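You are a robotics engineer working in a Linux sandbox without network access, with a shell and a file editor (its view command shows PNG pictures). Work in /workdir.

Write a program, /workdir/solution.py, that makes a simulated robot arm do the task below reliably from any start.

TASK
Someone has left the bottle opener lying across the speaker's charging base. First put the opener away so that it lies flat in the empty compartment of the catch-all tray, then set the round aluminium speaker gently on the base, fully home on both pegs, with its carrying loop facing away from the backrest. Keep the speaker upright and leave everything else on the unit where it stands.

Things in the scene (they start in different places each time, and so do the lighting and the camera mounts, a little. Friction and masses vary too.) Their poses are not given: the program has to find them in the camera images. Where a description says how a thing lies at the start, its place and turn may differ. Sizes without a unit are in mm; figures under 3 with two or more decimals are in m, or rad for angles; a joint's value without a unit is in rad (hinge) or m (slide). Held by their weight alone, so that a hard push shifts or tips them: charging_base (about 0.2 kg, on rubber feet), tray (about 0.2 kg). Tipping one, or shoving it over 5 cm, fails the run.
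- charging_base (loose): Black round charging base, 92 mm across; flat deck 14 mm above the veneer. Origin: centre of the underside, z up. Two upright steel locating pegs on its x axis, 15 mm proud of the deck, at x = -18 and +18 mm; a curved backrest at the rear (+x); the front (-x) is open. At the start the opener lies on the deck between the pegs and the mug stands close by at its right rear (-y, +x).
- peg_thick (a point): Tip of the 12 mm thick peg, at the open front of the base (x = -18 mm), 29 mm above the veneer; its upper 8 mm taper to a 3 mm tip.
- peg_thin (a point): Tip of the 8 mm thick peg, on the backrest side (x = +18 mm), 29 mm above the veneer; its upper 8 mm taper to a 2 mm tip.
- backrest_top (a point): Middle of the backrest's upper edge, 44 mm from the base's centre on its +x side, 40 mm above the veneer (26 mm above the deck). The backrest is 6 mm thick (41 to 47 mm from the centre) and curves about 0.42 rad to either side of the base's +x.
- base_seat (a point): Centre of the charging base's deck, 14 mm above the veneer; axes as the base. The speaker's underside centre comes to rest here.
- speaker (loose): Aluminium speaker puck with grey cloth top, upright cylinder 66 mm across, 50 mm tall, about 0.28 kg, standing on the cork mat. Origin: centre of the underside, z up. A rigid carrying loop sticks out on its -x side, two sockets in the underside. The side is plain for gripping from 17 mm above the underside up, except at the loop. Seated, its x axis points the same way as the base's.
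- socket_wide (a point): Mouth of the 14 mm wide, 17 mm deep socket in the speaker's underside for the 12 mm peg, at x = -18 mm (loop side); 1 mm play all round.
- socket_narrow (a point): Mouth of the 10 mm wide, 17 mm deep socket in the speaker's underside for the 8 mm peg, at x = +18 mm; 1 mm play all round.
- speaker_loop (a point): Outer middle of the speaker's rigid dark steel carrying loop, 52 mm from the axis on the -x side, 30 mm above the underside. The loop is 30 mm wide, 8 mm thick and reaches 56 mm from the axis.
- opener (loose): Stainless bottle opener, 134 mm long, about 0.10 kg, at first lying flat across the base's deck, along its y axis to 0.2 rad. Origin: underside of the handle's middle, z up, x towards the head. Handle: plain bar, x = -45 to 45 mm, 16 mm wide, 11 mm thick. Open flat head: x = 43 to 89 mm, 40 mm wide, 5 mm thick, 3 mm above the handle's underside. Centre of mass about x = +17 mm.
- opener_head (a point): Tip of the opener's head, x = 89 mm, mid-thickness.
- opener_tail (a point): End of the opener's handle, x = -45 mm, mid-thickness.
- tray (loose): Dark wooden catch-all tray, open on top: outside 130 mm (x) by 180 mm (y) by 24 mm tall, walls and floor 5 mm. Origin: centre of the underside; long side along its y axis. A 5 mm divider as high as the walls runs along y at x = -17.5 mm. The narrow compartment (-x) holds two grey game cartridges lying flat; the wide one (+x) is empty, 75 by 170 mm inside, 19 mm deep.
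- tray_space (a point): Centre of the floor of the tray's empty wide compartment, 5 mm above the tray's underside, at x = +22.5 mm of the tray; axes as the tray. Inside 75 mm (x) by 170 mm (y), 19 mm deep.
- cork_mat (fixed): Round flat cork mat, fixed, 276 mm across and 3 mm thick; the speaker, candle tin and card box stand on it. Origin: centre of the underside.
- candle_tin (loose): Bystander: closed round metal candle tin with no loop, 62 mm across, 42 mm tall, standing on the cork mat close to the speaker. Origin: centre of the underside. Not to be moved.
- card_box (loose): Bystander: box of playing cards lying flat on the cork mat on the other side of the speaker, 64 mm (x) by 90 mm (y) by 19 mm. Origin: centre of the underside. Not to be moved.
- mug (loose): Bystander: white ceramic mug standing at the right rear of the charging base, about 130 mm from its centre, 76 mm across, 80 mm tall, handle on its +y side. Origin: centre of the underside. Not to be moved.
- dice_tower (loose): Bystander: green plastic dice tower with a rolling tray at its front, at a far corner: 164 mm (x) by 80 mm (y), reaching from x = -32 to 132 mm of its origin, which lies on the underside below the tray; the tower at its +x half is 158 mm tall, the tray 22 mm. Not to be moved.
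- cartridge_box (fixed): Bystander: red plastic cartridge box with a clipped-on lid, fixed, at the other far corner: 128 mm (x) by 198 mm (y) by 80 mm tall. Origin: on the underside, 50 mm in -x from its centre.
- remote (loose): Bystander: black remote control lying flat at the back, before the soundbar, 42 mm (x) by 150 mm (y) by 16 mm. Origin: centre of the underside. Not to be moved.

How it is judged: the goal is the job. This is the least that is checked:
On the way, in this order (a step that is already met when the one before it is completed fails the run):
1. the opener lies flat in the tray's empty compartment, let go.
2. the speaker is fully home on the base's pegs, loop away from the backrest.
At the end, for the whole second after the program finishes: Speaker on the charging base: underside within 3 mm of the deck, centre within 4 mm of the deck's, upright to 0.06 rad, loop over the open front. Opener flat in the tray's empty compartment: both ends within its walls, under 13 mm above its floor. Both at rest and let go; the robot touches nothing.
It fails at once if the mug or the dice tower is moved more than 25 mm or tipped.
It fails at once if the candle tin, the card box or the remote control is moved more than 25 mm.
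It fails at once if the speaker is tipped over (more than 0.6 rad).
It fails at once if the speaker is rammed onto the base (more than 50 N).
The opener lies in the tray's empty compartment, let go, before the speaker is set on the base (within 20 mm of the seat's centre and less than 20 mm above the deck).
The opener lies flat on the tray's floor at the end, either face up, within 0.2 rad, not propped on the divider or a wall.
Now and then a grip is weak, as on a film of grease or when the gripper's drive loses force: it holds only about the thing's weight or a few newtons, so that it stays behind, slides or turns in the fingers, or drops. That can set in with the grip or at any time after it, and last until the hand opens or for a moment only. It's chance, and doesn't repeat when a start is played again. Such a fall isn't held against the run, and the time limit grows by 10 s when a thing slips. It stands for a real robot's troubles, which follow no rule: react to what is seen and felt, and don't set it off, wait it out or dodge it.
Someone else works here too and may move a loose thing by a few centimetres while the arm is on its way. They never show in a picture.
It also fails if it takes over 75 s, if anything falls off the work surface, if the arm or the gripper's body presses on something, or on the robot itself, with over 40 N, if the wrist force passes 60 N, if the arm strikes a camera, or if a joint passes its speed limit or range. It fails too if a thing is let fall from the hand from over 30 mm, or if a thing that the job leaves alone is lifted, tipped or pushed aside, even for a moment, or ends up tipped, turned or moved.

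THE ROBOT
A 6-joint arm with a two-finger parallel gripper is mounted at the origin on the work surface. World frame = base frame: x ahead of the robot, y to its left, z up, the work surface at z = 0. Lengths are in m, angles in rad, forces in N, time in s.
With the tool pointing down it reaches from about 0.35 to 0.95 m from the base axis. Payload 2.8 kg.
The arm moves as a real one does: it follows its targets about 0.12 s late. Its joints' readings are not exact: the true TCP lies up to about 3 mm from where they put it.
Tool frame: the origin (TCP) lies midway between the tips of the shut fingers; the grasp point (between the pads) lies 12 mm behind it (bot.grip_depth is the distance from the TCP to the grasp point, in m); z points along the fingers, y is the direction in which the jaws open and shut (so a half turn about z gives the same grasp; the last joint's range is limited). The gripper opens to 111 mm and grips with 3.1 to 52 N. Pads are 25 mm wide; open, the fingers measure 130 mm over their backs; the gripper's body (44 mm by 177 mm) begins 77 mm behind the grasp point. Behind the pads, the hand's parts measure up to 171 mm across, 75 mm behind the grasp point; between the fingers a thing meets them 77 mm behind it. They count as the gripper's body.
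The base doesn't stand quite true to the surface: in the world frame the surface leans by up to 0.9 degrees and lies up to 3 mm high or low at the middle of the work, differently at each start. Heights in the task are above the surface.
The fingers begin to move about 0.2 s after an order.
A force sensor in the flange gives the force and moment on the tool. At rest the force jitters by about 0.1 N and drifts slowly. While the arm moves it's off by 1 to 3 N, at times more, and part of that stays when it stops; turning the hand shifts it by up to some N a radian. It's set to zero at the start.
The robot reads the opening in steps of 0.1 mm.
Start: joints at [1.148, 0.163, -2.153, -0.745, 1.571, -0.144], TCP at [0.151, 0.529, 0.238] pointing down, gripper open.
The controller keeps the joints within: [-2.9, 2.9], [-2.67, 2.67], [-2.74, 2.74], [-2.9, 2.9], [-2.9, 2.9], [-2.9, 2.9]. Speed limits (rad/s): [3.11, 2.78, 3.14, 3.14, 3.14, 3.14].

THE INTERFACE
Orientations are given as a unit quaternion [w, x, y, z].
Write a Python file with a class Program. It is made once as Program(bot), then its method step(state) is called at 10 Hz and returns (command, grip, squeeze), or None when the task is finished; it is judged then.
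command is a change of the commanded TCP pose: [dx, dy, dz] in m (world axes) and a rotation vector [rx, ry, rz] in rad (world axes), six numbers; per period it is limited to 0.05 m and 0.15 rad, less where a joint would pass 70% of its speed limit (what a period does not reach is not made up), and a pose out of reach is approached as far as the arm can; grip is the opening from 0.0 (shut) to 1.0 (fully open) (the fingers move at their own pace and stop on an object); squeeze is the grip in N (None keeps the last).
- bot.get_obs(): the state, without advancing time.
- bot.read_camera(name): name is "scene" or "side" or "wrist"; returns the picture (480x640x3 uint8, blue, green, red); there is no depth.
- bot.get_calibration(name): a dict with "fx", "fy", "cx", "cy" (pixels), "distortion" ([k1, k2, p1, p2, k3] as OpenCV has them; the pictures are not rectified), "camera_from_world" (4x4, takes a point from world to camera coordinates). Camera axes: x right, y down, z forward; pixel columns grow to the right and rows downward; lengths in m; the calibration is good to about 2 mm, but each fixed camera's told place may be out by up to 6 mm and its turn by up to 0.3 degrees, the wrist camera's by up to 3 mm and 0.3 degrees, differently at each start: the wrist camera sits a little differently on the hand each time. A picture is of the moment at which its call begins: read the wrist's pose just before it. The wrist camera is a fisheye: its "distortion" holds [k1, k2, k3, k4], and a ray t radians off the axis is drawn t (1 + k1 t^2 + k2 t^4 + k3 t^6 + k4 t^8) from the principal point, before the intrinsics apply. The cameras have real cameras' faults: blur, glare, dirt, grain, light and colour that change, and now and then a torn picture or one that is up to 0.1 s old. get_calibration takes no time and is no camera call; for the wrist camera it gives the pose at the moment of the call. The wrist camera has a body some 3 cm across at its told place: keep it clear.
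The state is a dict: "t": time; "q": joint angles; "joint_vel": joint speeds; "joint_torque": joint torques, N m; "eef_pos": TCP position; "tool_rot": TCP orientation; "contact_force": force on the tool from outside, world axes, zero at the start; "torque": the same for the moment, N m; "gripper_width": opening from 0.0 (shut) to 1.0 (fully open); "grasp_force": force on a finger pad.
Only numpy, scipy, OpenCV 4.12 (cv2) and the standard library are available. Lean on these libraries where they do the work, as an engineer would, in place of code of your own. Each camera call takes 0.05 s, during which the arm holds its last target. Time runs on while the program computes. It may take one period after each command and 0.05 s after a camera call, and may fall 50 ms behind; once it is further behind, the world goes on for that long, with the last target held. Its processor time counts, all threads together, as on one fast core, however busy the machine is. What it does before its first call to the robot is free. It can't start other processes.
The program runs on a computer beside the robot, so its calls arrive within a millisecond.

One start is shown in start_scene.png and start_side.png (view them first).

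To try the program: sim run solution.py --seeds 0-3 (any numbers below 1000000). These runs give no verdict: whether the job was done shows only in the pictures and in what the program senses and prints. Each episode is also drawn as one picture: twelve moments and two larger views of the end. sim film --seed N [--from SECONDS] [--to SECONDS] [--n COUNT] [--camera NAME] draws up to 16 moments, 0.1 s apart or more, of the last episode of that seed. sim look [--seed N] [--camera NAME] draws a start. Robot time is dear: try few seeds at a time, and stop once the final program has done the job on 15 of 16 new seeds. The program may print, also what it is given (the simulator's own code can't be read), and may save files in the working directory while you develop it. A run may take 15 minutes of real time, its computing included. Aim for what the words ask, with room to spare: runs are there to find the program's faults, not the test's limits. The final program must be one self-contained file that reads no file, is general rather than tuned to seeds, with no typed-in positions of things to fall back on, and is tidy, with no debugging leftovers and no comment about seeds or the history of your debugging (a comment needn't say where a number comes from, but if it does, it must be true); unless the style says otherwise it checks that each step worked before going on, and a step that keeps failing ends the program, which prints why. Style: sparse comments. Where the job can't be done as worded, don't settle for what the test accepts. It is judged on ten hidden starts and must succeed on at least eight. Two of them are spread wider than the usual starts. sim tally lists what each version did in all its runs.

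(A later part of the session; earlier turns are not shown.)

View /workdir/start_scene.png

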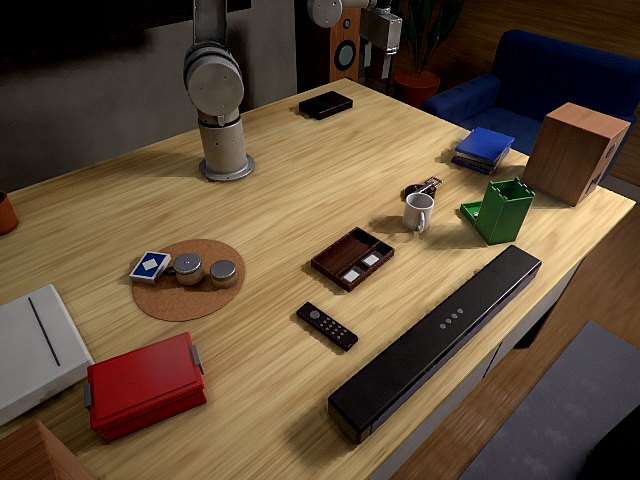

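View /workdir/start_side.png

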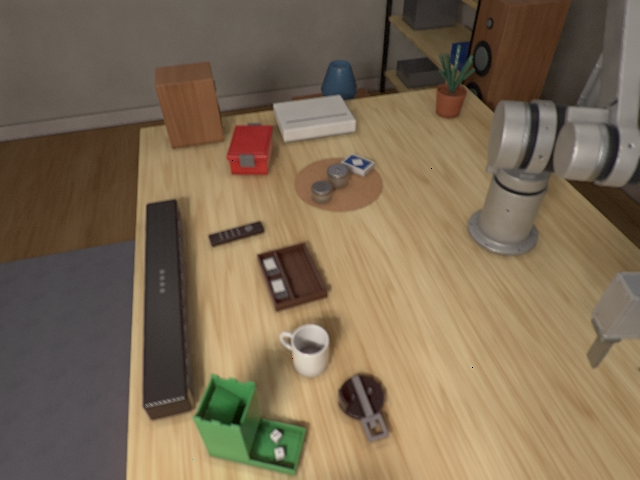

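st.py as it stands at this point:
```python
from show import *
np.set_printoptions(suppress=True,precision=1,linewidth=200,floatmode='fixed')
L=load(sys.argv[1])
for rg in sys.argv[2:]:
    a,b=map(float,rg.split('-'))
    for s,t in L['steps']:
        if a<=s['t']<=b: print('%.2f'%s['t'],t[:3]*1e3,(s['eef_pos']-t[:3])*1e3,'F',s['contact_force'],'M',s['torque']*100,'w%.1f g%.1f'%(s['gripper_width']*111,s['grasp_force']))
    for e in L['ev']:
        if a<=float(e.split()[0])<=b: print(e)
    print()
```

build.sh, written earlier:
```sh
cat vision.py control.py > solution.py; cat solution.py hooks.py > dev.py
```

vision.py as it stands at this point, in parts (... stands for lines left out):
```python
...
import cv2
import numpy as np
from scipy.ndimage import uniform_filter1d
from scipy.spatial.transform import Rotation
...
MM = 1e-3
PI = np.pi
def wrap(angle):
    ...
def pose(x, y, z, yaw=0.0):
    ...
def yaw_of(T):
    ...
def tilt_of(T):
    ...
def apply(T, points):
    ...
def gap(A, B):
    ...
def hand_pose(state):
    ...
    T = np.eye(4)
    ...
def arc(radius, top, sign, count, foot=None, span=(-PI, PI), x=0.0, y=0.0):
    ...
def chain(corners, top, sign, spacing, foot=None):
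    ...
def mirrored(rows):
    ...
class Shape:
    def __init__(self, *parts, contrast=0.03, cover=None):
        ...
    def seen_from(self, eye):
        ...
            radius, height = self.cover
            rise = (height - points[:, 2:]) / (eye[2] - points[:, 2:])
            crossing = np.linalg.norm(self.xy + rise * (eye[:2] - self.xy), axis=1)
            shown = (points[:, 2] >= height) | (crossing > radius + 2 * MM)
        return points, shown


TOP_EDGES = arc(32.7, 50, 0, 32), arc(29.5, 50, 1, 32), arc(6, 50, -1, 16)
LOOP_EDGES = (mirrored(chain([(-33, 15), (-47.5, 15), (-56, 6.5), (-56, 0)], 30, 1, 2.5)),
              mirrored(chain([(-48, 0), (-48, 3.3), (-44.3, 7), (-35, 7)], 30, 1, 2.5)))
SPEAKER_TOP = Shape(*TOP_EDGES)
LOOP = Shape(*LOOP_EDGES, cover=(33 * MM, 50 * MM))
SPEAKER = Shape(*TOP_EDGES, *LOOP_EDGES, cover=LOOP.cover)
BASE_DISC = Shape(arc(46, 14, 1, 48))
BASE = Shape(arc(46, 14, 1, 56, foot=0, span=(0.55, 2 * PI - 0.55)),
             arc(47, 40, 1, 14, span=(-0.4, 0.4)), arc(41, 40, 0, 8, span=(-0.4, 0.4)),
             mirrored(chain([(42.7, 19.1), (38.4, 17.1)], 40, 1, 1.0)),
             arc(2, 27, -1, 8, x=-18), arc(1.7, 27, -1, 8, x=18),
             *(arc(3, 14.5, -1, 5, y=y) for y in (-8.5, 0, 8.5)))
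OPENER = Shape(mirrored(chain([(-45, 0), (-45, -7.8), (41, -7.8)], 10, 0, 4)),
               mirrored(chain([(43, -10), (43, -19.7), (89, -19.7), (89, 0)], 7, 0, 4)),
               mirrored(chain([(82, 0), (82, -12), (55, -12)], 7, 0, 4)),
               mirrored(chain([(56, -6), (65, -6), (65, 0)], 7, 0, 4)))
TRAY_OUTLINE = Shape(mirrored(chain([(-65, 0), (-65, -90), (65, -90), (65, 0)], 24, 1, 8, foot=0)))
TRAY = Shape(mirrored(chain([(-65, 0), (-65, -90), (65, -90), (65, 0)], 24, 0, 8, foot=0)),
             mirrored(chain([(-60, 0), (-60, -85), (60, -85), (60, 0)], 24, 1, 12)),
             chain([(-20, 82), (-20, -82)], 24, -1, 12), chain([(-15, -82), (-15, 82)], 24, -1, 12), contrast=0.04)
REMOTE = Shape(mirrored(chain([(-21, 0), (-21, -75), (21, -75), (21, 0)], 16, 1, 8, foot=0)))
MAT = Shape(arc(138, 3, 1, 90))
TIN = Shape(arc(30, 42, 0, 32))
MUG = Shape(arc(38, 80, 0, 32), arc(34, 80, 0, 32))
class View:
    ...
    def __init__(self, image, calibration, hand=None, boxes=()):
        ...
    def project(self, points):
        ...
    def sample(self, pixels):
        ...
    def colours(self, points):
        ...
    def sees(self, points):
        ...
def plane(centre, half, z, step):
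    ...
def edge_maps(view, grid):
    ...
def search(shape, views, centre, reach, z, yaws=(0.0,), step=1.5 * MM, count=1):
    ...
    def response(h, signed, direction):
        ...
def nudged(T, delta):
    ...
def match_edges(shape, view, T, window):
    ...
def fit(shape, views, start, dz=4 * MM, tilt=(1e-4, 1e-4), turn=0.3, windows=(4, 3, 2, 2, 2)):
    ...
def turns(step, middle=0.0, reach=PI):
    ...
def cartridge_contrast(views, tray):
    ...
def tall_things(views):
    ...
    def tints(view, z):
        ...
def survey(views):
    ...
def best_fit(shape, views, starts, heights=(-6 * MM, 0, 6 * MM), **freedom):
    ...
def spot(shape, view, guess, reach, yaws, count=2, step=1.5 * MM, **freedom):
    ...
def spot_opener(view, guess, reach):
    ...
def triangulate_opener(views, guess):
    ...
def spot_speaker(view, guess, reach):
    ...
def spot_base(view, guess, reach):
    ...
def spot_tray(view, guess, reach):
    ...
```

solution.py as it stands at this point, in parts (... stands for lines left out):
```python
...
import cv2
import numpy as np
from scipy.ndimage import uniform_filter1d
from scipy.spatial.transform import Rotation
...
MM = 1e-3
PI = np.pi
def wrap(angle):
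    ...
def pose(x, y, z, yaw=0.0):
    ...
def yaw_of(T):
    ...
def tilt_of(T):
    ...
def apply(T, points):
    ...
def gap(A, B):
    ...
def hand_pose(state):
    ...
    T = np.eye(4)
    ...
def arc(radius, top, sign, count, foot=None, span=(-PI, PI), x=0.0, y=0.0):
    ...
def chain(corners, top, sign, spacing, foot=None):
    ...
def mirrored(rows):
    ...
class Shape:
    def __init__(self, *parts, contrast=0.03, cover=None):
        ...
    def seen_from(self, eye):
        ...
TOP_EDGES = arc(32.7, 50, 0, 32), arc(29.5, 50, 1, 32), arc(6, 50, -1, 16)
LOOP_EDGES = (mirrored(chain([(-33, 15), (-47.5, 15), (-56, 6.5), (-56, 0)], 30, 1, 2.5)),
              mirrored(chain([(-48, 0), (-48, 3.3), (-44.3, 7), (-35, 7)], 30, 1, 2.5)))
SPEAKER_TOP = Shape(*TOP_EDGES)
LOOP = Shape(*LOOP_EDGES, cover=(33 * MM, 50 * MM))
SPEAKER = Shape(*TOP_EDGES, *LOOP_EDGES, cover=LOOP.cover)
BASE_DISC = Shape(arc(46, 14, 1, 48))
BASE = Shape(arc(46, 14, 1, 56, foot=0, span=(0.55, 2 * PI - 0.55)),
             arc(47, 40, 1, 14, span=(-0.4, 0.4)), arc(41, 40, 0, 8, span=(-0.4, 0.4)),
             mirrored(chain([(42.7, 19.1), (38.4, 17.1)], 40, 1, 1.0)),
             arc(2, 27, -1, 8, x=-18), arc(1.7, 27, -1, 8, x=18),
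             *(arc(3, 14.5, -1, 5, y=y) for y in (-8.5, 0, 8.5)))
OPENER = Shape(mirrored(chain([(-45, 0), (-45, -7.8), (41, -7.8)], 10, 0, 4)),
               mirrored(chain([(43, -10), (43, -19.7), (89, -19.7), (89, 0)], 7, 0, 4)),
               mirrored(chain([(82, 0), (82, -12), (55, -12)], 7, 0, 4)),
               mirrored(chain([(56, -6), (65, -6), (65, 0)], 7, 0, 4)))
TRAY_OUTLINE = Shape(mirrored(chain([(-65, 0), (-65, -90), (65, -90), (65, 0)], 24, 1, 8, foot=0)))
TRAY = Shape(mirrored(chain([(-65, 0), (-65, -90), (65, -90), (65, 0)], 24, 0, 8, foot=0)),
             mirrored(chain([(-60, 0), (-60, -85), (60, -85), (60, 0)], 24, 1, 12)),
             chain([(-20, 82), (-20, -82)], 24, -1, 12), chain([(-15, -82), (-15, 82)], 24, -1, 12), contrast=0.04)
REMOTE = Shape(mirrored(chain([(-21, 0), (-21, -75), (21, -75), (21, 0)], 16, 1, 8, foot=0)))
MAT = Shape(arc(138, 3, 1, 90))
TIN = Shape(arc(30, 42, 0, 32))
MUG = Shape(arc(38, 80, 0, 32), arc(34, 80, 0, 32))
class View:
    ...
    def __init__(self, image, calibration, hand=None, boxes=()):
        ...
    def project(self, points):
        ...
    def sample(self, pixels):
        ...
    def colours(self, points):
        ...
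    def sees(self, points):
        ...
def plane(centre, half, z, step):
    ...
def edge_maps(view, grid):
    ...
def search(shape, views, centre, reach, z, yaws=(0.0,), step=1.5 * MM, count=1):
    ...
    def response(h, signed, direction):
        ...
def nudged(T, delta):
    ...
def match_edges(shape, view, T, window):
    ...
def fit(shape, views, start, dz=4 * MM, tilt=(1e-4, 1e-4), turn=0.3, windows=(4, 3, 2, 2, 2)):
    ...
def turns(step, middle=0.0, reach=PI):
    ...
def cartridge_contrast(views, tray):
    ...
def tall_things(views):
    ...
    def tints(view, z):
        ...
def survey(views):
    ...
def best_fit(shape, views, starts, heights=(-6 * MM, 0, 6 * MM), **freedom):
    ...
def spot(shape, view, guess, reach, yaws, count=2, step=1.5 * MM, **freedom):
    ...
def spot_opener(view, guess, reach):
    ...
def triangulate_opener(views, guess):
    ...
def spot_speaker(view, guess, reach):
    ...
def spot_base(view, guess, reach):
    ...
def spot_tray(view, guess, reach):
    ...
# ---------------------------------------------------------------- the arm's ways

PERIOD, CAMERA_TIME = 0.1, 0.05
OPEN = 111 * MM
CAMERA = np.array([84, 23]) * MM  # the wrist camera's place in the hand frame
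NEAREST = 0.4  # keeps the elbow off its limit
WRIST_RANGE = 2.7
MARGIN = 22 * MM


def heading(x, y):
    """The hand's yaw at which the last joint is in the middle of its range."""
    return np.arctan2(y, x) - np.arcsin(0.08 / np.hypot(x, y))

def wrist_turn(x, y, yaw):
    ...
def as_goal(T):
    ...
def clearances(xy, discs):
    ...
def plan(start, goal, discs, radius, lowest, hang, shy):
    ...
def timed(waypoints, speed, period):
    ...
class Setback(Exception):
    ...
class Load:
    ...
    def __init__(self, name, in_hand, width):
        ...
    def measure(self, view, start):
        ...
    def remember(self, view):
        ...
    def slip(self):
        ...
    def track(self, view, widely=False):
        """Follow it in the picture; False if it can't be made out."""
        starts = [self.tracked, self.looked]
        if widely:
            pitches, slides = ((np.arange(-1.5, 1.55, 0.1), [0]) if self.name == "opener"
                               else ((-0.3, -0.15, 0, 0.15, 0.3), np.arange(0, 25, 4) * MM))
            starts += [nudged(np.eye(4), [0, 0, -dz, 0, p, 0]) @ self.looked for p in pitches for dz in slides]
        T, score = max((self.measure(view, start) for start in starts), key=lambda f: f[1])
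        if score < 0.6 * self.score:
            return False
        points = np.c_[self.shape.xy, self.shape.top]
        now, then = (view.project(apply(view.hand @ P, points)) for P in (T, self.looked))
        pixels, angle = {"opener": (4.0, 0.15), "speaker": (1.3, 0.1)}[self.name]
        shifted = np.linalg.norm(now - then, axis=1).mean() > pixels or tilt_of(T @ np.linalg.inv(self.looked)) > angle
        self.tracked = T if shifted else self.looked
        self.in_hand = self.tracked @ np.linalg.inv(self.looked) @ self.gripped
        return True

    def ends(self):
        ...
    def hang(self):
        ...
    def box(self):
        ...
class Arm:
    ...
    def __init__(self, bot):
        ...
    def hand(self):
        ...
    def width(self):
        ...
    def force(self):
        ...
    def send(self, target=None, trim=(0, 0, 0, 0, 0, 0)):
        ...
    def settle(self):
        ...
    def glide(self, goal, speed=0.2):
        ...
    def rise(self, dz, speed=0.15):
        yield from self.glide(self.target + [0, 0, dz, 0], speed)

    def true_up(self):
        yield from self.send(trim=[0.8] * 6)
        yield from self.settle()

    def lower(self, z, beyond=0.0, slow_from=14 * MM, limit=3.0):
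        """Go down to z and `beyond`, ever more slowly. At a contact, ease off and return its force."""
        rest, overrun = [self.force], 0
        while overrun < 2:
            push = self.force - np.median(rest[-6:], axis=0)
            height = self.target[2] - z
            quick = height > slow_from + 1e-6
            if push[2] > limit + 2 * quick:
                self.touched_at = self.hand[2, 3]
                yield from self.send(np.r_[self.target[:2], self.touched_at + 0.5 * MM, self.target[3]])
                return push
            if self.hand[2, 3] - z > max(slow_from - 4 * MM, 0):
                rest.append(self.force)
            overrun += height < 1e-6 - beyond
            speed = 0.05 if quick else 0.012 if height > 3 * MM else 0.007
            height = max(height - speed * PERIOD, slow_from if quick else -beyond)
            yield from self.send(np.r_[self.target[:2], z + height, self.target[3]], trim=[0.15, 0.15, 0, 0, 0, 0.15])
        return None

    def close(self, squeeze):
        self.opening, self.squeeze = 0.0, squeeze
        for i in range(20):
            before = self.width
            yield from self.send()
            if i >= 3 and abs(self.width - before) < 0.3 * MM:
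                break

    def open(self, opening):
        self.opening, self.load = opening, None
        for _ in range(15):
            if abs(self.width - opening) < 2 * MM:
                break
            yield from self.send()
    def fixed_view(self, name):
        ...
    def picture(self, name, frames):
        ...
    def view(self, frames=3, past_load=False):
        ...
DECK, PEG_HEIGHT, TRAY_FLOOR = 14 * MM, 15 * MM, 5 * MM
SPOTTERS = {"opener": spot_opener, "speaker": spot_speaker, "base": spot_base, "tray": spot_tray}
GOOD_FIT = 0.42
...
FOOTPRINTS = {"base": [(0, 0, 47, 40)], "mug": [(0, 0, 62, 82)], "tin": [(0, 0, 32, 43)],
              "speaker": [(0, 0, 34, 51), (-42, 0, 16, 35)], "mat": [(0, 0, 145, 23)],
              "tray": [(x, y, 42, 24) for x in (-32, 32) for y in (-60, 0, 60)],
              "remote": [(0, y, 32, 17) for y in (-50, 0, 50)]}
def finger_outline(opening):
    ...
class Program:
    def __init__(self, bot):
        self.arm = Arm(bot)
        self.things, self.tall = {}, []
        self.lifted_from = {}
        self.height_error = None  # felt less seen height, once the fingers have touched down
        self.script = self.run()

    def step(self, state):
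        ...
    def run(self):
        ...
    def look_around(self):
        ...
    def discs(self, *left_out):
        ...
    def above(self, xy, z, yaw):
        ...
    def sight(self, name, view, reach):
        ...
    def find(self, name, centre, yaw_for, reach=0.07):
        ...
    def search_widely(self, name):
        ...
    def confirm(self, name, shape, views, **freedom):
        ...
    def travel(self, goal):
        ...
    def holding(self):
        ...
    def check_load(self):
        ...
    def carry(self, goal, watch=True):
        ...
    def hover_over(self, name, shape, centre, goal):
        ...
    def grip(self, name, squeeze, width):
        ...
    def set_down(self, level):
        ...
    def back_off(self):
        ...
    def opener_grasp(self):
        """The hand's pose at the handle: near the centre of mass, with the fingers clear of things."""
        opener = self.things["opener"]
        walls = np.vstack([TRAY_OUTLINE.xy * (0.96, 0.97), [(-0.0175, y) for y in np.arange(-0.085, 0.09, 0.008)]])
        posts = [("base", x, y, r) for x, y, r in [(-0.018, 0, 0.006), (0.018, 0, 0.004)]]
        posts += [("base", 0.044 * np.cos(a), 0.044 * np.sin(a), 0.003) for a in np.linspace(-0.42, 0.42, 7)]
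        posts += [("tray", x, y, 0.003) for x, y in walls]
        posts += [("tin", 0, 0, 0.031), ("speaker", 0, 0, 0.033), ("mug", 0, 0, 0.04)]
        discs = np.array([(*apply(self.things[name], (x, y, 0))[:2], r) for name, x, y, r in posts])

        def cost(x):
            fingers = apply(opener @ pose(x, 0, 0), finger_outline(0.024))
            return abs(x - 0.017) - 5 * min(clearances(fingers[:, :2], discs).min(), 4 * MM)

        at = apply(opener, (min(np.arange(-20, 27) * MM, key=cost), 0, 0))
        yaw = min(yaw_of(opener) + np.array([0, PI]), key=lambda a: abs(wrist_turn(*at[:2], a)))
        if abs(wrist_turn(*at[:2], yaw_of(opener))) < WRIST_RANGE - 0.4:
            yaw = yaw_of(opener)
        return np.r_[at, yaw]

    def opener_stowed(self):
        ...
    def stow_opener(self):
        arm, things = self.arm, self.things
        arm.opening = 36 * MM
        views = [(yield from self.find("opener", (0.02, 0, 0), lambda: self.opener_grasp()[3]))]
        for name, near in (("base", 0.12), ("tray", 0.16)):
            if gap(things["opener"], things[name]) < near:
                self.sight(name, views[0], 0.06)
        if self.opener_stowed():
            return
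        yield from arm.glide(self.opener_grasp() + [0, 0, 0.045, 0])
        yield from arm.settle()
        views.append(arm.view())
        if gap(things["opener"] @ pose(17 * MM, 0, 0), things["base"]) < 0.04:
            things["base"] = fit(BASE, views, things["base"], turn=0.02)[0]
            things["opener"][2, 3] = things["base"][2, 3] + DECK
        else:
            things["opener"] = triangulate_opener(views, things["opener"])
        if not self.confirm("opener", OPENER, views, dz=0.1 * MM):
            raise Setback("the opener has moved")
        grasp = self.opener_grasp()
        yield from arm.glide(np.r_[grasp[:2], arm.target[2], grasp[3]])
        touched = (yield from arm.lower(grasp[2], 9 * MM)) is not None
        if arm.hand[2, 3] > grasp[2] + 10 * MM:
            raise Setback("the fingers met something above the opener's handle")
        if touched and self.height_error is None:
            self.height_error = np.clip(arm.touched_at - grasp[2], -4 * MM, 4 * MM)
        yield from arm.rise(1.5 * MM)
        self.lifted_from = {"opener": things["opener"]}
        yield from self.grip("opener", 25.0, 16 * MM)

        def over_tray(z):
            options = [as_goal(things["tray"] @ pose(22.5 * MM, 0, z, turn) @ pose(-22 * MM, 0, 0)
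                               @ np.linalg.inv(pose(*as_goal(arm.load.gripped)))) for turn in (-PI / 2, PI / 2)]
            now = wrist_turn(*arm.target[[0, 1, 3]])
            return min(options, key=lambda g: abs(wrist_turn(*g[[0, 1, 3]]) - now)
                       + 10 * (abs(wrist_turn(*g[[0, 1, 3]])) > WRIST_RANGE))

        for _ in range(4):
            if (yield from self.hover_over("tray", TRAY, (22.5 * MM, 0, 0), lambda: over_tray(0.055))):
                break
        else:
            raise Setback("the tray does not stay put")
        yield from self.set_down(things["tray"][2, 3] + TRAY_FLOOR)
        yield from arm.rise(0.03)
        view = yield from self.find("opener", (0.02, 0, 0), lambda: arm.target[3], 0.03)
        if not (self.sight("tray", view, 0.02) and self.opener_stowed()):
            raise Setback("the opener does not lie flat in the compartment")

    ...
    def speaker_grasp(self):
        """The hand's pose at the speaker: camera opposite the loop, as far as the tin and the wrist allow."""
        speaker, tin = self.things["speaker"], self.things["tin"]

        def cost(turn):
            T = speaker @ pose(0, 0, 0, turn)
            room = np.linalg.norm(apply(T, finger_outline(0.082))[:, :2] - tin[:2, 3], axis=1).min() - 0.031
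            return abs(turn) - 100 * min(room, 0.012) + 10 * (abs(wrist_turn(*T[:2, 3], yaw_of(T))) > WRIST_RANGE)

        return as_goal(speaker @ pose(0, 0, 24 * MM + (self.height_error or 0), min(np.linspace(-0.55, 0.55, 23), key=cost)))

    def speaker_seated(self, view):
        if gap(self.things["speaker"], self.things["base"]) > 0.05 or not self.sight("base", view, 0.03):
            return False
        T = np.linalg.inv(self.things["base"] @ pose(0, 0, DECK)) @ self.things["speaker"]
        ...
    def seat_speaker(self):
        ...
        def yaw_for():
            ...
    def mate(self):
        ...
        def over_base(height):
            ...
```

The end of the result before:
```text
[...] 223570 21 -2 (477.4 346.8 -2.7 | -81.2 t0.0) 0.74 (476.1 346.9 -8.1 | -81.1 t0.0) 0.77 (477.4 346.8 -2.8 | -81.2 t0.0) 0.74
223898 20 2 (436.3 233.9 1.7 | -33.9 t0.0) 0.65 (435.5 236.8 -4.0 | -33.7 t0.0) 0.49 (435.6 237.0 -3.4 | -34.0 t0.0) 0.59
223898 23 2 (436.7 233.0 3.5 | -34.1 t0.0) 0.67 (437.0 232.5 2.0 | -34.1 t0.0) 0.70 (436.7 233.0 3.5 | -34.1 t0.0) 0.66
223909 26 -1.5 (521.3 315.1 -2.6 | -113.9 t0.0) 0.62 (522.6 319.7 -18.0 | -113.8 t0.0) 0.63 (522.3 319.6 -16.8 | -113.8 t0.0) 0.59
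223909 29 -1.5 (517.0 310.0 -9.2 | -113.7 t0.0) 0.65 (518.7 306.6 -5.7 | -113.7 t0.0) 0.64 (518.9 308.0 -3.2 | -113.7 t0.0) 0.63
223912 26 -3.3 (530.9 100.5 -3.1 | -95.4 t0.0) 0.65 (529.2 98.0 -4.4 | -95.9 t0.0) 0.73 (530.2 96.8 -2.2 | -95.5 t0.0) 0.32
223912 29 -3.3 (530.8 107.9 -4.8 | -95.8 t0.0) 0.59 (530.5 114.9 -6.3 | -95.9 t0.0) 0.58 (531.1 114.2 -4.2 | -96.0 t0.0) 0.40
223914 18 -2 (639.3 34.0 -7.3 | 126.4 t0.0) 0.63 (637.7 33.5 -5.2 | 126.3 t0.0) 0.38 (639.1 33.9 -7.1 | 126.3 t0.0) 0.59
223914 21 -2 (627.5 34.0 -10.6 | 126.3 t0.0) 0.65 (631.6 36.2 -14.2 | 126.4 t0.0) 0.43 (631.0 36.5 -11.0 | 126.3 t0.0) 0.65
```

```bash
cd /workdir; python3 st.py 223912 7.7-9.3 16.7-18 34.2-37
```

```text
7.78 [ 516.6 -298.2   11.0] [-0.2 -1.2  1.8] F [ 0.1 -0.3  0.4] M [-2.0 -0.3  1.2] w36.0 g0.0
7.88 [ 516.6 -298.2    9.8] [-0.4 -1.0  1.7] F [ 0.2 -0.8 -0.1] M [-2.5 -0.8  2.2] w36.0 g0.0
7.97 [ 516.6 -298.2    9.1] [-0.1 -1.2  1.6] F [-4.1  3.8 11.6] M [ 87.5 109.7  -7.3] w36.0 g5.7
8.07 [ 516.6 -298.2   11.2] [ 0.3 -1.5 -0.5] F [-5.1  4.6 14.6] M [105.3 136.2  -8.9] w36.0 g7.1
8.18 [ 516.6 -298.2   12.0] [ 0.3 -1.5 -1.3] F [-5.2  4.4 14.4] M [106.2 135.8  -8.8] w36.0 g7.1
8.28 [ 516.6 -298.2   12.7] [ 0.3 -1.5 -2.0] F [-5.1  4.7 14.4] M [106.0 134.7  -9.2] w36.0 g7.1
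8.38 [ 516.6 -298.2   12.7] [ 0.3 -1.5 -2.0] F [-5.1  4.4 14.1] M [106.7 135.2  -9.6] w36.0 g7.1
8.47 [ 516.6 -298.2   12.7] [ 0.3 -1.5 -2.0] F [-5.1  4.7 14.6] M [105.9 135.5 -10.1] w36.0 g7.1
8.57 [ 516.6 -298.2   12.7] [ 0.2 -1.7 -2.0] F [-5.6  1.8 14.0] M [ 47.6 142.4  -0.5] w28.5 g6.9
8.68 [ 516.6 -298.2   12.7] [ 0.3 -1.7 -2.0] F [-3.0  0.4 12.5] M [18.4 71.8  0.2] w16.7 g6.9
8.78 [ 516.6 -298.2   12.7] [ 0.4 -1.7 -1.9] F [ 2.5 -1.1  9.4] M [-12.6 -36.5   1.0] w15.8 g32.4
8.88 [ 516.6 -298.2   12.7] [ 0.3 -1.7 -2.0] F [ 2.3 -1.0  9.5] M [-13.2 -35.1   1.0] w15.8 g32.4
9.12 [ 516.6 -298.2   15.0] [ 0.3 -1.7 -4.1] F [ 2.2 -0.8  3.1] M [-15.5 -32.8  -0.8] w15.8 g27.9
9.22 [ 516.6 -298.2   20.5] [-0.0 -1.5 -8.5] F [ 0.5  0.1 -1.5] M [-0.2 -1.5  1.5] w15.8 g24.9
8.1 lower [-4.   4.4 11.5] z 10.7 (expected 7.8) peak [ 5.7  5.4 14.1]
9.0 grip opener v5 (-16.4 0.1 -3.1 | -0.7 t0.1) (-16.7 -0.0 -3.9 | -0.8 t0.5) 0.64 w15.8

16.77 [523.1  78.5   6.0] [-0.2  0.4  1.2] F [ 4.0 -2.4  0.5] M [-10.5 -23.5  -9.9] w15.8 g24.9
16.87 [523.1  78.5   5.3] [0.0 0.4 1.4] F [ 3.2 -2.3  2.1] M [-7.2 -4.5 -8.0] w15.8 g24.9
16.97 [523.1  78.5   4.6] [0.3 0.4 1.7] F [ 3.3 -1.4  5.2] M [  4.3  22.9 -10.5] w15.8 g25.1
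17.07 [523.1  78.5   6.8] [ 0.6  0.4 -0.6] F [-0.1 -2.4 12.2] M [-2.1 84.5 -3.3] w15.8 g28.8
17.17 [523.1  78.5   6.8] [ 0.6  0.4 -0.6] F [ 0.0 -2.6 12.2] M [-1.6 85.2 -3.9] w15.8 g28.9
17.27 [523.1  78.5   6.8] [ 0.6  0.4 -0.6] F [ 0.0 -2.3 12.1] M [-1.4 84.9 -2.5] w15.8 g28.9
17.37 [523.1  78.5   6.8] [ 0.6  0.3 -0.5] F [ 3.1 -5.4 10.5] M [-61.4 -12.0  -9.9] w23.3 g4.8
17.47 [523.1  78.5   6.8] [ 0.7  0.3 -0.5] F [ 2.9 -5.8 12.6] M [-64.9 -12.2  -9.6] w30.7 g6.1
17.57 [523.1  78.5   9.9] [ 0.7  0.3 -3.6] F [ 3.5 -5.2  9.4] M [-58.2 -22.7 -10.8] w31.7 g4.6
17.67 [523.1  78.5  17.3] [ 0.5  0.4 -9.8] F [ 3.4 -1.9 -0.5] M [-11.1 -22.2  -9.3] w31.8 g0.0
17.77 [523.1  78.5  26.2] [  1.7   0.4 -11.7] F [ 4.2 -1.4 -2.0] M [-14.5 -27.0 -10.5] w31.8 g0.0
17.87 [523.1  78.5  33.7] [ 3.1  0.4 -7.5] F [ 4.4 -2.7 -1.1] M [-14.7 -28.4 -11.5] w31.8 g0.0
17.97 [523.1  78.5  36.8] [ 3.4  0.4 -0.7] F [ 4.1 -1.6 -0.6] M [-12.2 -27.0 -11.2] w31.8 g0.0
17.1 lower [-0.9  0.5  5.7] z 6.2 (expected 5.4) peak [ 4.   1.  11.8]

34.22 [ 510.7 -327.8   67.9] [0.4 1.6 0.6] F [ 4.5 -2.3 -1.8] M [-11.9 -26.0 -14.2] w65.5 g40.0
34.32 [ 510.7 -327.8   67.9] [ 1.0  1.1 -1.7] F [ 4.4 -2.3 -2.6] M [-12.7 -28.9 -13.8] w65.5 g40.0
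34.42 [ 510.7 -327.8   67.9] [ 1.0  1.1 -3.1] F [ 4.3 -2.3 -3.2] M [-13.9 -27.9 -12.3] w65.5 g40.0
34.52 [ 510.7 -327.8   67.9] [ 1.3  0.9 -2.7] F [ 4.4 -2.5 -2.7] M [-14.6 -28.8 -13.0] w65.5 g40.0
34.62 [ 510.7 -327.8   62.9] [1.7 0.5 2.8] F [ 4.5 -2.0 -2.7] M [-12.8 -27.8 -12.4] w65.5 g40.0
34.72 [ 510.7 -327.8   57.9] [ 2.5 -0.2  6.1] F [ 4.2 -1.7 -2.1] M [-11.0 -26.8 -13.6] w65.5 g40.0
34.82 [ 510.7 -327.8   53.9] [2.0 0.2 4.0] F [ 4.7 -2.9 -1.8] M [-10.1 -25.8 -13.0] w65.5 g40.0
34.92 [ 510.7 -327.8   52.7] [ 1.4  0.8 -0.4] F [ 5.1 -2.5 -2.9] M [-11.3 -29.5 -15.1] w65.5 g40.0
35.02 [ 510.7 -327.8   51.5] [ 1.3  0.8 -1.3] F [ 4.6 -1.2 -3.1] M [ -5.6 -28.9 -12.4] w65.5 g40.0
35.12 [ 510.7 -327.8   50.3] [ 1.2 -0.3  0.1] F [ 4.4 -1.7 -2.7] M [-11.9 -28.0 -13.3] w65.5 g40.0
35.22 [ 510.7 -327.8   49.1] [ 0.1 -0.6  0.4] F [ 4.8 -2.6 -3.3] M [-16.6 -28.0 -13.5] w65.5 g40.0
35.32 [ 510.7 -327.8   47.9] [-0.6 -0.6  0.0] F [ 4.5 -2.0 -2.5] M [-12.6 -27.6 -13.6] w65.5 g40.0
35.42 [ 510.7 -327.8   46.7] [-1.0 -0.5 -0.4] F [ 4.7 -2.0 -2.3] M [-12.1 -28.4 -14.5] w65.5 g40.0
35.52 [ 510.7 -327.8   45.5] [-1.1 -0.4 -0.7] F [ 4.5 -1.8 -2.2] M [ -7.4 -26.4 -14.4] w65.5 g40.0
35.62 [ 510.7 -327.8   44.3] [-1.3 -0.3 -0.8] F [ 4.5 -2.1 -2.1] M [-10.9 -28.6 -14.2] w65.5 g40.0
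35.72 [ 510.7 -327.8   43.1] [-1.4 -0.1 -1.0] F [ 4.2 -1.8 -2.1] M [ -8.5 -26.2 -14.0] w65.5 g40.0
35.82 [ 510.7 -327.8   41.9] [-1.6  0.0 -1.2] F [ 4.5 -1.8 -2.3] M [ -2.0 -33.1 -11.7] w65.5 g40.0
35.92 [ 510.7 -327.8   40.7] [-1.8  0.2 -1.4] F [ 5.3 -1.4 -2.6] M [  1.5 -42.9 -12.6] w65.5 g40.0
36.02 [ 510.7 -327.8   39.5] [-2.0  0.4 -1.7] F [ 5.9 -1.5 -2.7] M [ -1.5 -50.4 -14.2] w65.5 g40.0
36.12 [ 510.7 -327.8   38.3] [-2.2  0.6 -2.0] F [ 6.3 -1.6 -2.3] M [ -3.4 -53.1 -16.8] w65.5 g40.0
36.22 [ 510.7 -327.8   37.1] [-2.3  0.6 -2.2] F [ 3.9 -0.8  0.3] M [ 24.1 -14.2 -11.5] w65.5 g40.0
36.32 [ 510.7 -327.8   35.9] [-0.9 -0.5 -1.1] F [0.9 2.2 9.0] M [ 96.2  45.8 -10.7] w65.5 g40.0
36.42 [ 510.7 -327.8   35.3] [ 0.1 -1.4 -0.6] F [-2.2  3.2 17.0] M [144.5  96.2  -7.0] w65.5 g39.9
36.67 [ 510.7 -327.8   35.3] [ 0.7 -1.8 -0.6] F [-2.7  3.8 20.2] M [168.8 110.1  -7.8] w65.5 g39.9
36.77 [ 510.7 -327.8   35.3] [ 0.7 -1.8 -0.6] F [-2.7  3.8 20.1] M [168.6 110.0  -8.0] w65.5 g39.9
36.87 [ 510.7 -327.8   35.3] [ 0.4 -1.8 -1.2] F [ 4.7 -2.6  0.6] M [-17.5 -29.9 -12.8] w73.0 g0.0
36.97 [ 510.7 -327.8   35.3] [ 0.2 -1.6 -1.8] F [ 4.3 -2.8  0.1] M [-19.3 -26.1 -11.4] w82.3 g0.0
36.4 lower [-3.6  4.1 11.7] z 34.7 (expected 33.9) peak [ 6.5  5.7 19.7]
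36.6 .track speaker v61 True False 0.0mm 0.000 0.60/0.53
```

```bash
cd /workdir; python3 - <<'E'
s=open('/workdir/vision.py').read()
s=s.replace("arc(32.7, 50, 0, 32), arc(29.5, 50, 1, 32), arc(6, 50, -1, 16)","arc(32.5, 50, 0, 32), arc(29.3, 50, 1, 32), arc(6, 51, -1, 16)")
open('/workdir/vision.py','w').write(s)
s=open('/workdir/control.py').read()
a=s.index("    def lower("); b=s.index("    def close(")
s=s[:a]+'''    def lower(self, z, beyond=0.0, slow_from=14 * MM, limit=3.0):
        """Go down to z and `beyond`, ever more slowly. At a contact, stop, ease off and return its force."""
        rest, overrun = [self.force], 0
        while overrun < 2:
            push = self.force - np.median(rest[-6:], axis=0)
            height = self.target[2] - z
            quick = height > slow_from + 1e-6
            if push[2] > limit + 2 * quick:
                yield from self.ease_off(self.force[2] - push[2] + limit - 1)
                return push
            if self.hand[2, 3] - z > max(slow_from - 4 * MM, 0):
                rest.append(self.force)
            overrun += height < 1e-6 - beyond
            speed = 0.05 if quick else 0.012 if min(height, self.hand[2, 3] - z) > 4 * MM else 0.007
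            height = max(height - speed * PERIOD, slow_from if quick else -beyond)
            yield from self.send(np.r_[self.target[:2], z + height, self.target[3]], trim=[0.15, 0.15, 0, 0, 0, 0.15])
        return None

    def ease_off(self, force):
        """Raise the target until the sticky joints give and the upward force is down to `force`."""
        self.touched_at = self.hand[2, 3]
        for dz in np.arange(1, 6, 0.6) * MM:
            yield from self.send(np.r_[self.target[:2], self.touched_at + dz, self.target[3]])
            if self.force[2] < force:
                break
        yield from self.send(np.r_[self.target[:2], self.touched_at + min(dz, 1.5 * MM), self.target[3]])

'''+s[b:]
a=s.index("        points = np.c_[self.shape.xy"); b=s.index("        self.in_hand = self.tracked @")
s=s[:a]+'''        # One picture tells depth poorly, so the simplest motion that explains it is taken: none, a slide, or any.
        points = np.c_[self.shape.xy, self.shape.top]
        slides = [pose(0, 0, -dz * MM) @ self.looked for dz in range(26 if self.name == "speaker" else 1)]
        pixels = view.project(np.array([apply(view.hand @ P, points) for P in (T, *slides)]))
        misfit = np.linalg.norm(pixels[1:] - pixels[0], axis=-1).mean(1)
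        allowed, angle = {"opener": (4.0, 0.15), "speaker": (1.5, 0.15)}[self.name]
        if misfit.min() > allowed or tilt_of(T @ np.linalg.inv(self.looked)) > angle:
            self.tracked = T
        else:
            self.tracked = slides[0 if misfit[0] < allowed else misfit.argmin()]
'''+s[b:]
s=s.replace("        self.height_error = None  # felt less seen height, once the fingers have touched down\n","")
s=s.replace("24 * MM + (self.height_error or 0)","24 * MM + FINGERTIP")
s=s.replace("MARGIN = 22 * MM","FINGERTIP = 3 * MM  # the fingers touch a surface with the TCP this far above it\nMARGIN = 22 * MM")
a=s.index('        if gap(things["opener"] @ pose(17'); b=s.index('        self.lifted_from = {"opener"')
s=s[:a]+'''        on_deck = gap(things["opener"] @ pose(17 * MM, 0, 0), things["base"]) < 0.04
        if on_deck:
            things["base"] = fit(BASE, views, things["base"], turn=0.02)[0]
            things["opener"][2, 3] = things["base"][2, 3] + DECK
        else:
            things["opener"] = triangulate_opener(views, things["opener"])
        if not self.confirm("opener", OPENER, views, dz=0.1 * MM):
            raise Setback("the opener has moved")
        grasp = self.opener_grasp()
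        yield from arm.glide(np.r_[grasp[:2], arm.target[2], grasp[3]])
        yield from arm.lower(grasp[2], 0 if on_deck else 9 * MM)
        if arm.hand[2, 3] > grasp[2] + 8 * MM:
            raise Setback("the fingers met something above the opener's handle")
'''+s[b:]
s=s.replace("at = apply(opener, (min(np.arange(-20, 27) * MM, key=cost), 0, 0))","at = apply(opener, (min(np.arange(-20, 27) * MM, key=cost), 0, FINGERTIP + 1.5 * MM))")
s=s.replace("self.opener_grasp() + [0, 0, 0.045, 0]","self.opener_grasp() + [0, 0, 0.04, 0]")
open('/workdir/control.py','w').write(s)
E
sh build.sh; sim run dev.py --seeds 7-10
```

```text
seed 7: ran (36.68 s, 1.18 s of it while the program computed)
  peaks (forces smoothed over 0.04 s; joint_speed as a share of its limit): {'wrist_N': 23.33, 'joint_speed': 0.53}
  printed:
    log 224131_335780
    4.8 spot opener v3 (440.1 -205.2 10.5 | 85.4 t0.0) 0.55
    4.8 spot base v3 (439.7 -207.2 -4.2 | -16.0 t0.0) 0.68
    6.1 confirm opener v4 True (439.6 -206.3 10.4 | 84.7 t0.0) 0.53 -> (439.9 -205.8 11.5 | 85.2 t0.0)
    8.4 lower None z 16.5 (expected 16.0) peak [2.1 1.2 1.1]
    9.2 grip opener v5 (-24.5 1.1 -4.9 | -1.0 t0.0) (-24.5 1.6 -1.6 | -1.1 t1.0) 0.57 w15.7
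    12.9 spot tray v22 (435.0 248.8 -3.0 | -79.3 t0.0) 0.62
    14.4 confirm tray v23 True (436.8 248.2 -4.7 | -79.2 t0.0) 0.53 -> (435.3 248.1 -3.4 | -79.2 t0.0)
    16.9 lower [-1.9 -0.2 11. ] z 13.2 (expected 6.5) peak [ 4.3  1.6 18.6]
    18.9 spot opener v25 (419.4 222.1 4.2 | 11.7 t0.0) 0.70
    18.9 spot tray v25 (432.7 245.8 1.6 | -79.3 t0.0) 0.71
    20.4 spot speaker v26 (591.6 43.6 3.0 | 3.2 t0.0) 0.71
    21.8 confirm speaker v27 True (590.7 43.4 4.3 | 3.6 t0.0) 0.67 -> (591.4 43.6 5.3 | 3.1 t0.0)
    23.0 lower None z 31.3 (expected 32.3) peak [0.5 0.8 1.2]
    23.6 grip speaker v28 (-0.1 0.8 -26.4 | -0.1 t0.1) (3.3 0.8 -25.4 | -0.1 t3.3) 0.62 w65.5
    27.2 spot base v44 (440.1 -205.5 -5.3 | -16.0 t0.0) 0.73
    28.5 confirm base v45 True (438.9 -205.6 -5.0 | -16.7 t0.0) 0.68 -> (439.8 -205.6 -3.3 | -15.9 t0.0)
    30.9 lower [-2.5  0.4 10.5] z 44.5 (expected 37.1) peak [ 3.2  0.9 10.6]
    33.0 lower [-7.2  6.3 13.6] z 39.0 (expected 37.1) peak [10.8  7.9 21.7]
    35.2 spot speaker v49 (438.8 -206.5 12.0 | -22.3 t0.0) 0.82
    35.2 spot base v49 (438.8 -205.9 -5.5 | -21.0 t0.0) 0.62
    Done: the opener is in the tray and the speaker is on its base.
seed 8: stopped at 75.00 s: out of time (75.0 s, 5.95 s of it while the program computed)
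  peaks (forces smoothed over 0.04 s; joint_speed as a share of its limit): {'wrist_N': 9.29, 'joint_speed': 0.38}; upsets: ['tray was moved 16 mm at 12.7 s']
  printed:
    log 224133_300992
    4.8 spot opener v3 (450.8 402.2 12.8 | 101.7 t0.0) 0.60
    4.8 spot base v3 (454.7 394.2 -1.1 | 16.7 t0.0) 0.65
    6.2 confirm opener v4 True (451.5 401.0 11.3 | 101.6 t0.0) 0.61 -> (450.9 401.9 13.8 | 101.5 t0.0)
    8.6 lower None z 18.8 (expected 18.3) peak [0.4 2.1 1. ]
    9.3 grip opener v5 (-17.1 1.0 -4.9 | -0.2 t0.0) (-17.1 1.2 -3.8 | -0.2 t0.4) 0.56 w15.7
    14.1 spot tray v30 (636.7 -86.0 -7.6 | -87.2 t0.0) 0.62
    15.4 confirm tray v31 True (638.5 -87.5 -2.5 | -87.4 t0.0) 0.59 -> (636.8 -86.2 -7.4 | -87.3 t0.0)
    17.9 lower [-1.4  0.6  7.8] z 10.8 (expected 2.5) peak [2.6 1.  9.5]
    20.0 spot opener v33 (617.5 -109.8 0.6 | 2.8 t0.0) 0.76
    20.0 spot tray v33 (630.9 -86.3 -9.3 | -87.3 t0.0) 0.69
    21.2 spot speaker v34 (694.2 -133.3 2.4 | 20.2 t0.0) 0.33
    22.6 spot speaker v35 (666.9 -243.8 -13.4 | 32.5 t0.0) 0.33
    24.2 spot speaker v36 (635.1 -241.6 -12.1 | 149.4 t0.0) 0.20
    26.1 spot speaker v37 (694.1 -129.3 -2.5 | 4.1 t0.0) 0.39
    27.7 spot speaker v38 (666.2 -238.9 -8.6 | 38.1 t0.0) 0.29
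    29.5 spot speaker v39 (692.3 -100.9 -4.0 | 14.0 t0.0) 0.36
    31.2 spot speaker v40 (666.2 -239.5 -7.4 | -6.0 t0.0) 0.26
    33.1 spot speaker v41 (693.4 -101.1 -4.8 | 107.8 t0.0) 0.33
    33.1 s: the speaker can't be made out
    34.9 spot speaker v42 (695.3 -132.3 -1.3 | 20.0 t0.0) 0.33
    36.3 spot speaker v43 (694.8 -130.9 4.8 | 5.7 t0.0) 0.38
    37.9 spot speaker v44 (666.5 -239.6 -2.0 | 36.5 t0.0) 0.23
    39.7 spot speaker v45 (667.5 -243.1 -14.4 | -11.6 t0.0) 0.33
    41.4 spot speaker v46 (666.2 -239.1 -8.1 | 38.2 t0.0) 0.27
    43.2 spot speaker v47 (693.0 -101.3 -5.5 | 109.2 t0.0) 0.35
    44.8 spot speaker v48 (666.3 -241.4 -4.7 | -9.4 t0.0) 0.25
    46.6 spot speaker v49 (694.1 -128.6 -4.0 | 4.4 t0.0) 0.42
    46.6 s: the speaker can't be made out
    48.4 spot speaker v50 (692.7 -101.8 -11.8 | 113.6 t0.0) 0.31
    49.8 spot speaker v51 (694.7 -130.8 4.6 | 5.5 t0.0) 0.38
    51.4 spot speaker v52 (652.5 -159.1 4.9 | -162.3 t0.0) 0.25
    53.1 spot speaker v53 (691.9 -101.6 -0.7 | 14.4 t0.0) 0.34
    54.7 spot speaker v54 (666.1 -239.0 -8.3 | 38.1 t0.0) 0.29
    56.5 spot speaker v55 (694.1 -129.3 -2.4 | 4.1 t0.0) 0.39
    58.1 spot speaker v56 (666.1 -239.0 -7.6 | -5.2 t0.0) 0.27
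    59.9 spot speaker v57 (667.0 -243.2 -14.9 | -11.9 t0.0) 0.33
    59.9 s: the speaker can't be made out
    61.6 spot speaker v58 (692.7 -101.6 -12.2 | 113.0 t0.0) 0.30
    62.9 spot speaker v59 (694.8 -130.6 2.5 | 5.1 t0.0) 0.38
    64.5 spot speaker v60 (666.4 -240.8 -2.8 | -8.4 t0.0) 0.23
    66.3 spot speaker v61 (667.3 -243.2 -13.8 | -12.1 t0.0) 0.32
    67.9 spot speaker v62 (623.1 -242.8 4.6 | -165.2 t0.0) 0.20
    69.7 spot speaker v63 (668.3 -241.0 -4.8 | -10.3 t0.0) 0.32
    71.3 spot speaker v64 (623.4 -242.8 -0.4 | 177.7 t0.0) 0.22
    73.0 spot speaker v65 (693.7 -99.1 -10.1 | 13.3 t0.0) 0.32
    73.0 s: the speaker can't be made out
    74.8 spot speaker v66 (695.1 -133.0 2.2 | 20.2 t0.0) 0.33
seed 9: stopped at 48.56 s: the program stopped with an error, or used up its computing time (48.56 s, 1.56 s of it while the program computed)
  peaks (forces smoothed over 0.04 s; joint_speed as a share of its limit): {'wrist_N': 12.48, 'joint_speed': 0.51}; upsets: ['tray was moved 22 mm at 12.0 s']
  printed:
    Traceback (most recent call last):
      File "/workdir/dev.py", line 1051, in _step
        _pk.dump({k:_L[k][_M['n'][k]:] for k in _L},_M['f']); _M['f'].flush(); _M['n']={k:len(_L[k]) for k in _L}
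        ~~~~~~~~^^^^^^^^^^^^^^^^^^^^^^^^^^^^^^^^^^^^^^^^^^^^
    OSError: [Errno 27] File too large
    log 224132_348716
    4.9 spot opener v3 (463.1 -242.4 14.5 | 109.8 t0.0) 0.70
    4.9 spot base v3 (463.9 -249.9 0.0 | 15.9 t0.0) 0.66
    6.4 confirm opener v4 True (462.8 -241.7 13.1 | 110.2 t0.0) 0.63 -> (463.1 -242.2 14.2 | 109.9 t0.0)
    8.8 lower None z 19.1 (expected 18.7) peak [1.5 0.6 1.1]
    9.6 grip opener v5 (15.8 -1.3 -5.0 | 179.2 t0.0) (13.2 -2.5 -12.5 | 179.2 t5.5) 0.90 w15.7
    13.5 spot tray v24 (505.9 198.1 -2.5 | -156.5 t0.0) 0.67
    14.9 confirm tray v25 True (505.8 198.7 -2.2 | -156.3 t0.0) 0.65 -> (506.0 198.2 -2.4 | -156.4 t0.0)
    18.2 lower [-1.4 -0.4 11. ] z 7.7 (expected 7.6) peak [ 2.7  0.9 14.3]
    20.1 spot opener v27 (495.7 169.0 0.9 | 114.1 t0.0) 0.85
    20.1 spot tray v27 (506.7 201.7 -10.4 | -156.4 t0.0) 0.66
    22.1 spot speaker v28 (552.5 -84.6 1.8 | -122.0 t0.0) 0.47
    24.7 spot speaker v29 (551.7 -81.7 2.0 | -121.3 t0.0) 0.47
    25.9 confirm speaker v30 True (552.0 -80.4 -0.8 | -121.9 t0.0) 0.71 -> (551.7 -81.3 1.0 | -121.4 t0.0)
    27.2 lower None z 26.2 (expected 28.0) peak [0.7 0.6 1. ]
    27.9 grip speaker v31 (0.3 -1.6 -27.1 | -0.2 t0.1) (0.6 -1.9 -27.9 | -0.2 t0.8) 0.80 w65.5
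    30.2 TRACK speaker v41 False False 0.0mm 0.000 0.45/0.80
    30.3 TRACK speaker v42 False False 0.0mm 0.000 0.43/0.80
    30.9 TRACK speaker v43 False False 0.0mm 0.000 0.41/0.80
    30.9 TRACK speaker v43 False True 0.0mm 0.000 0.41/0.80
    30.9 s: the speaker has slipped from the grip
    34.6 lower [-3.   1.3  7.7] z 29.1 (expected 27.2) peak [ 2.7  2.3 13.6]
    37.7 spot speaker v44 (334.5 -287.8 0.6 | -95.9 t0.0) 0.66
    39.4 spot speaker v45 (334.9 -286.4 0.5 | -95.4 t0.0) 0.64
    40.6 confirm speaker v46 True (335.0 -287.9 3.1 | -95.4 t0.0) 0.54 -> (334.8 -286.4 0.8 | -95.5 t0.0)
    41.9 lower None z 27.3 (expected 27.8) peak [0.9 0.6 0.8]
    42.6 grip speaker v47 (-0.6 -1.5 -26.9 | -0.1 t0.1) (0.6 -1.2 -25.5 | -0.1 t0.7) 0.32 w65.5
    47.2 spot base v71 (465.7 -250.7 -3.1 | 15.6 t0.0) 0.63
    48.4 confirm base v72 True (464.5 -251.8 -3.1 | 14.9 t0.0) 0.58 -> (465.4 -251.5 0.2 | 16.4 t0.0)
seed 10: ran (42.83 s, 1.27 s of it while the program computed)
  peaks (forces smoothed over 0.04 s; joint_speed as a share of its limit): {'wrist_N': 10.96, 'joint_speed': 0.51}
  printed:
    log 224134_359207
    4.7 spot opener v3 (512.0 -172.2 11.4 | 63.7 t0.0) 0.74
    4.7 spot base v3 (508.0 -180.2 -4.1 | -20.1 t0.0) 0.64
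    6.1 confirm opener v4 True (512.1 -173.3 11.2 | 63.2 t0.0) 0.67 -> (512.1 -172.8 10.5 | 63.5 t0.0)
    8.9 lower [-4.8  2.4 10.2] z 16.9 (expected 15.0) peak [ 5.3  2.6 10.9]
    9.7 grip opener v5 (-16.4 1.5 -7.9 | 0.2 t0.1) (-16.4 1.8 -5.7 | 0.0 t0.7) 0.63 w15.7
    13.8 spot tray v25 (555.8 379.5 -0.1 | -58.1 t0.0) 0.73
    15.0 confirm tray v26 True (555.9 379.4 0.3 | -58.1 t0.0) 0.81 -> (555.8 379.4 0.0 | -58.1 t0.0)
    18.6 lower [-1.9 -1.3  6.9] z 14.6 (expected 13.0) peak [1.9 2.  9. ]
    20.8 spot opener v28 (549.8 349.6 0.9 | 31.3 t0.0) 0.76
    20.8 spot tray v28 (556.4 382.1 -7.6 | -58.1 t0.0) 0.67
    22.3 spot speaker v29 (545.5 34.0 0.8 | 144.5 t0.0) 0.75
    25.4 spot speaker v30 (547.6 29.2 1.0 | 144.4 t0.0) 0.73
    26.7 confirm speaker v31 True (547.9 29.0 1.3 | 144.1 t0.0) 0.68 -> (547.7 29.2 1.6 | 144.2 t0.0)
    28.0 lower None z 27.8 (expected 28.6) peak [0.7 0.8 1. ]
    28.7 grip speaker v32 (-0.1 1.3 -26.9 | -0.2 t0.0) (-1.2 1.0 -26.2 | -0.2 t1.7) 0.55 w65.5
    34.5 spot base v64 (510.4 -176.5 -5.1 | -20.2 t0.0) 0.72
    35.7 confirm base v65 True (509.3 -177.0 -5.5 | -21.3 t0.0) 0.63 -> (510.2 -176.7 -3.7 | -20.1 t0.0)
    39.1 lower [-2.7  2.4  5.9] z 40.2 (expected 37.2) peak [ 3.7  4.2 10.6]
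    41.4 spot speaker v68 (512.6 -178.3 12.8 | -20.3 t0.0) 0.78
    41.4 spot base v68 (511.7 -177.9 -4.0 | -19.8 t0.0) 0.60
    Done: the opener is in the tray and the speaker is on its base.
seed 7 drawn, picture: /workdir/pics/film_29_7.png
seed 8 drawn, picture: /workdir/pics/film_29_8.png
seed 9 drawn, picture: /workdir/pics/film_29_9.png
seed 10 drawn, picture: /workdir/pics/film_29_10.png
4 run
```

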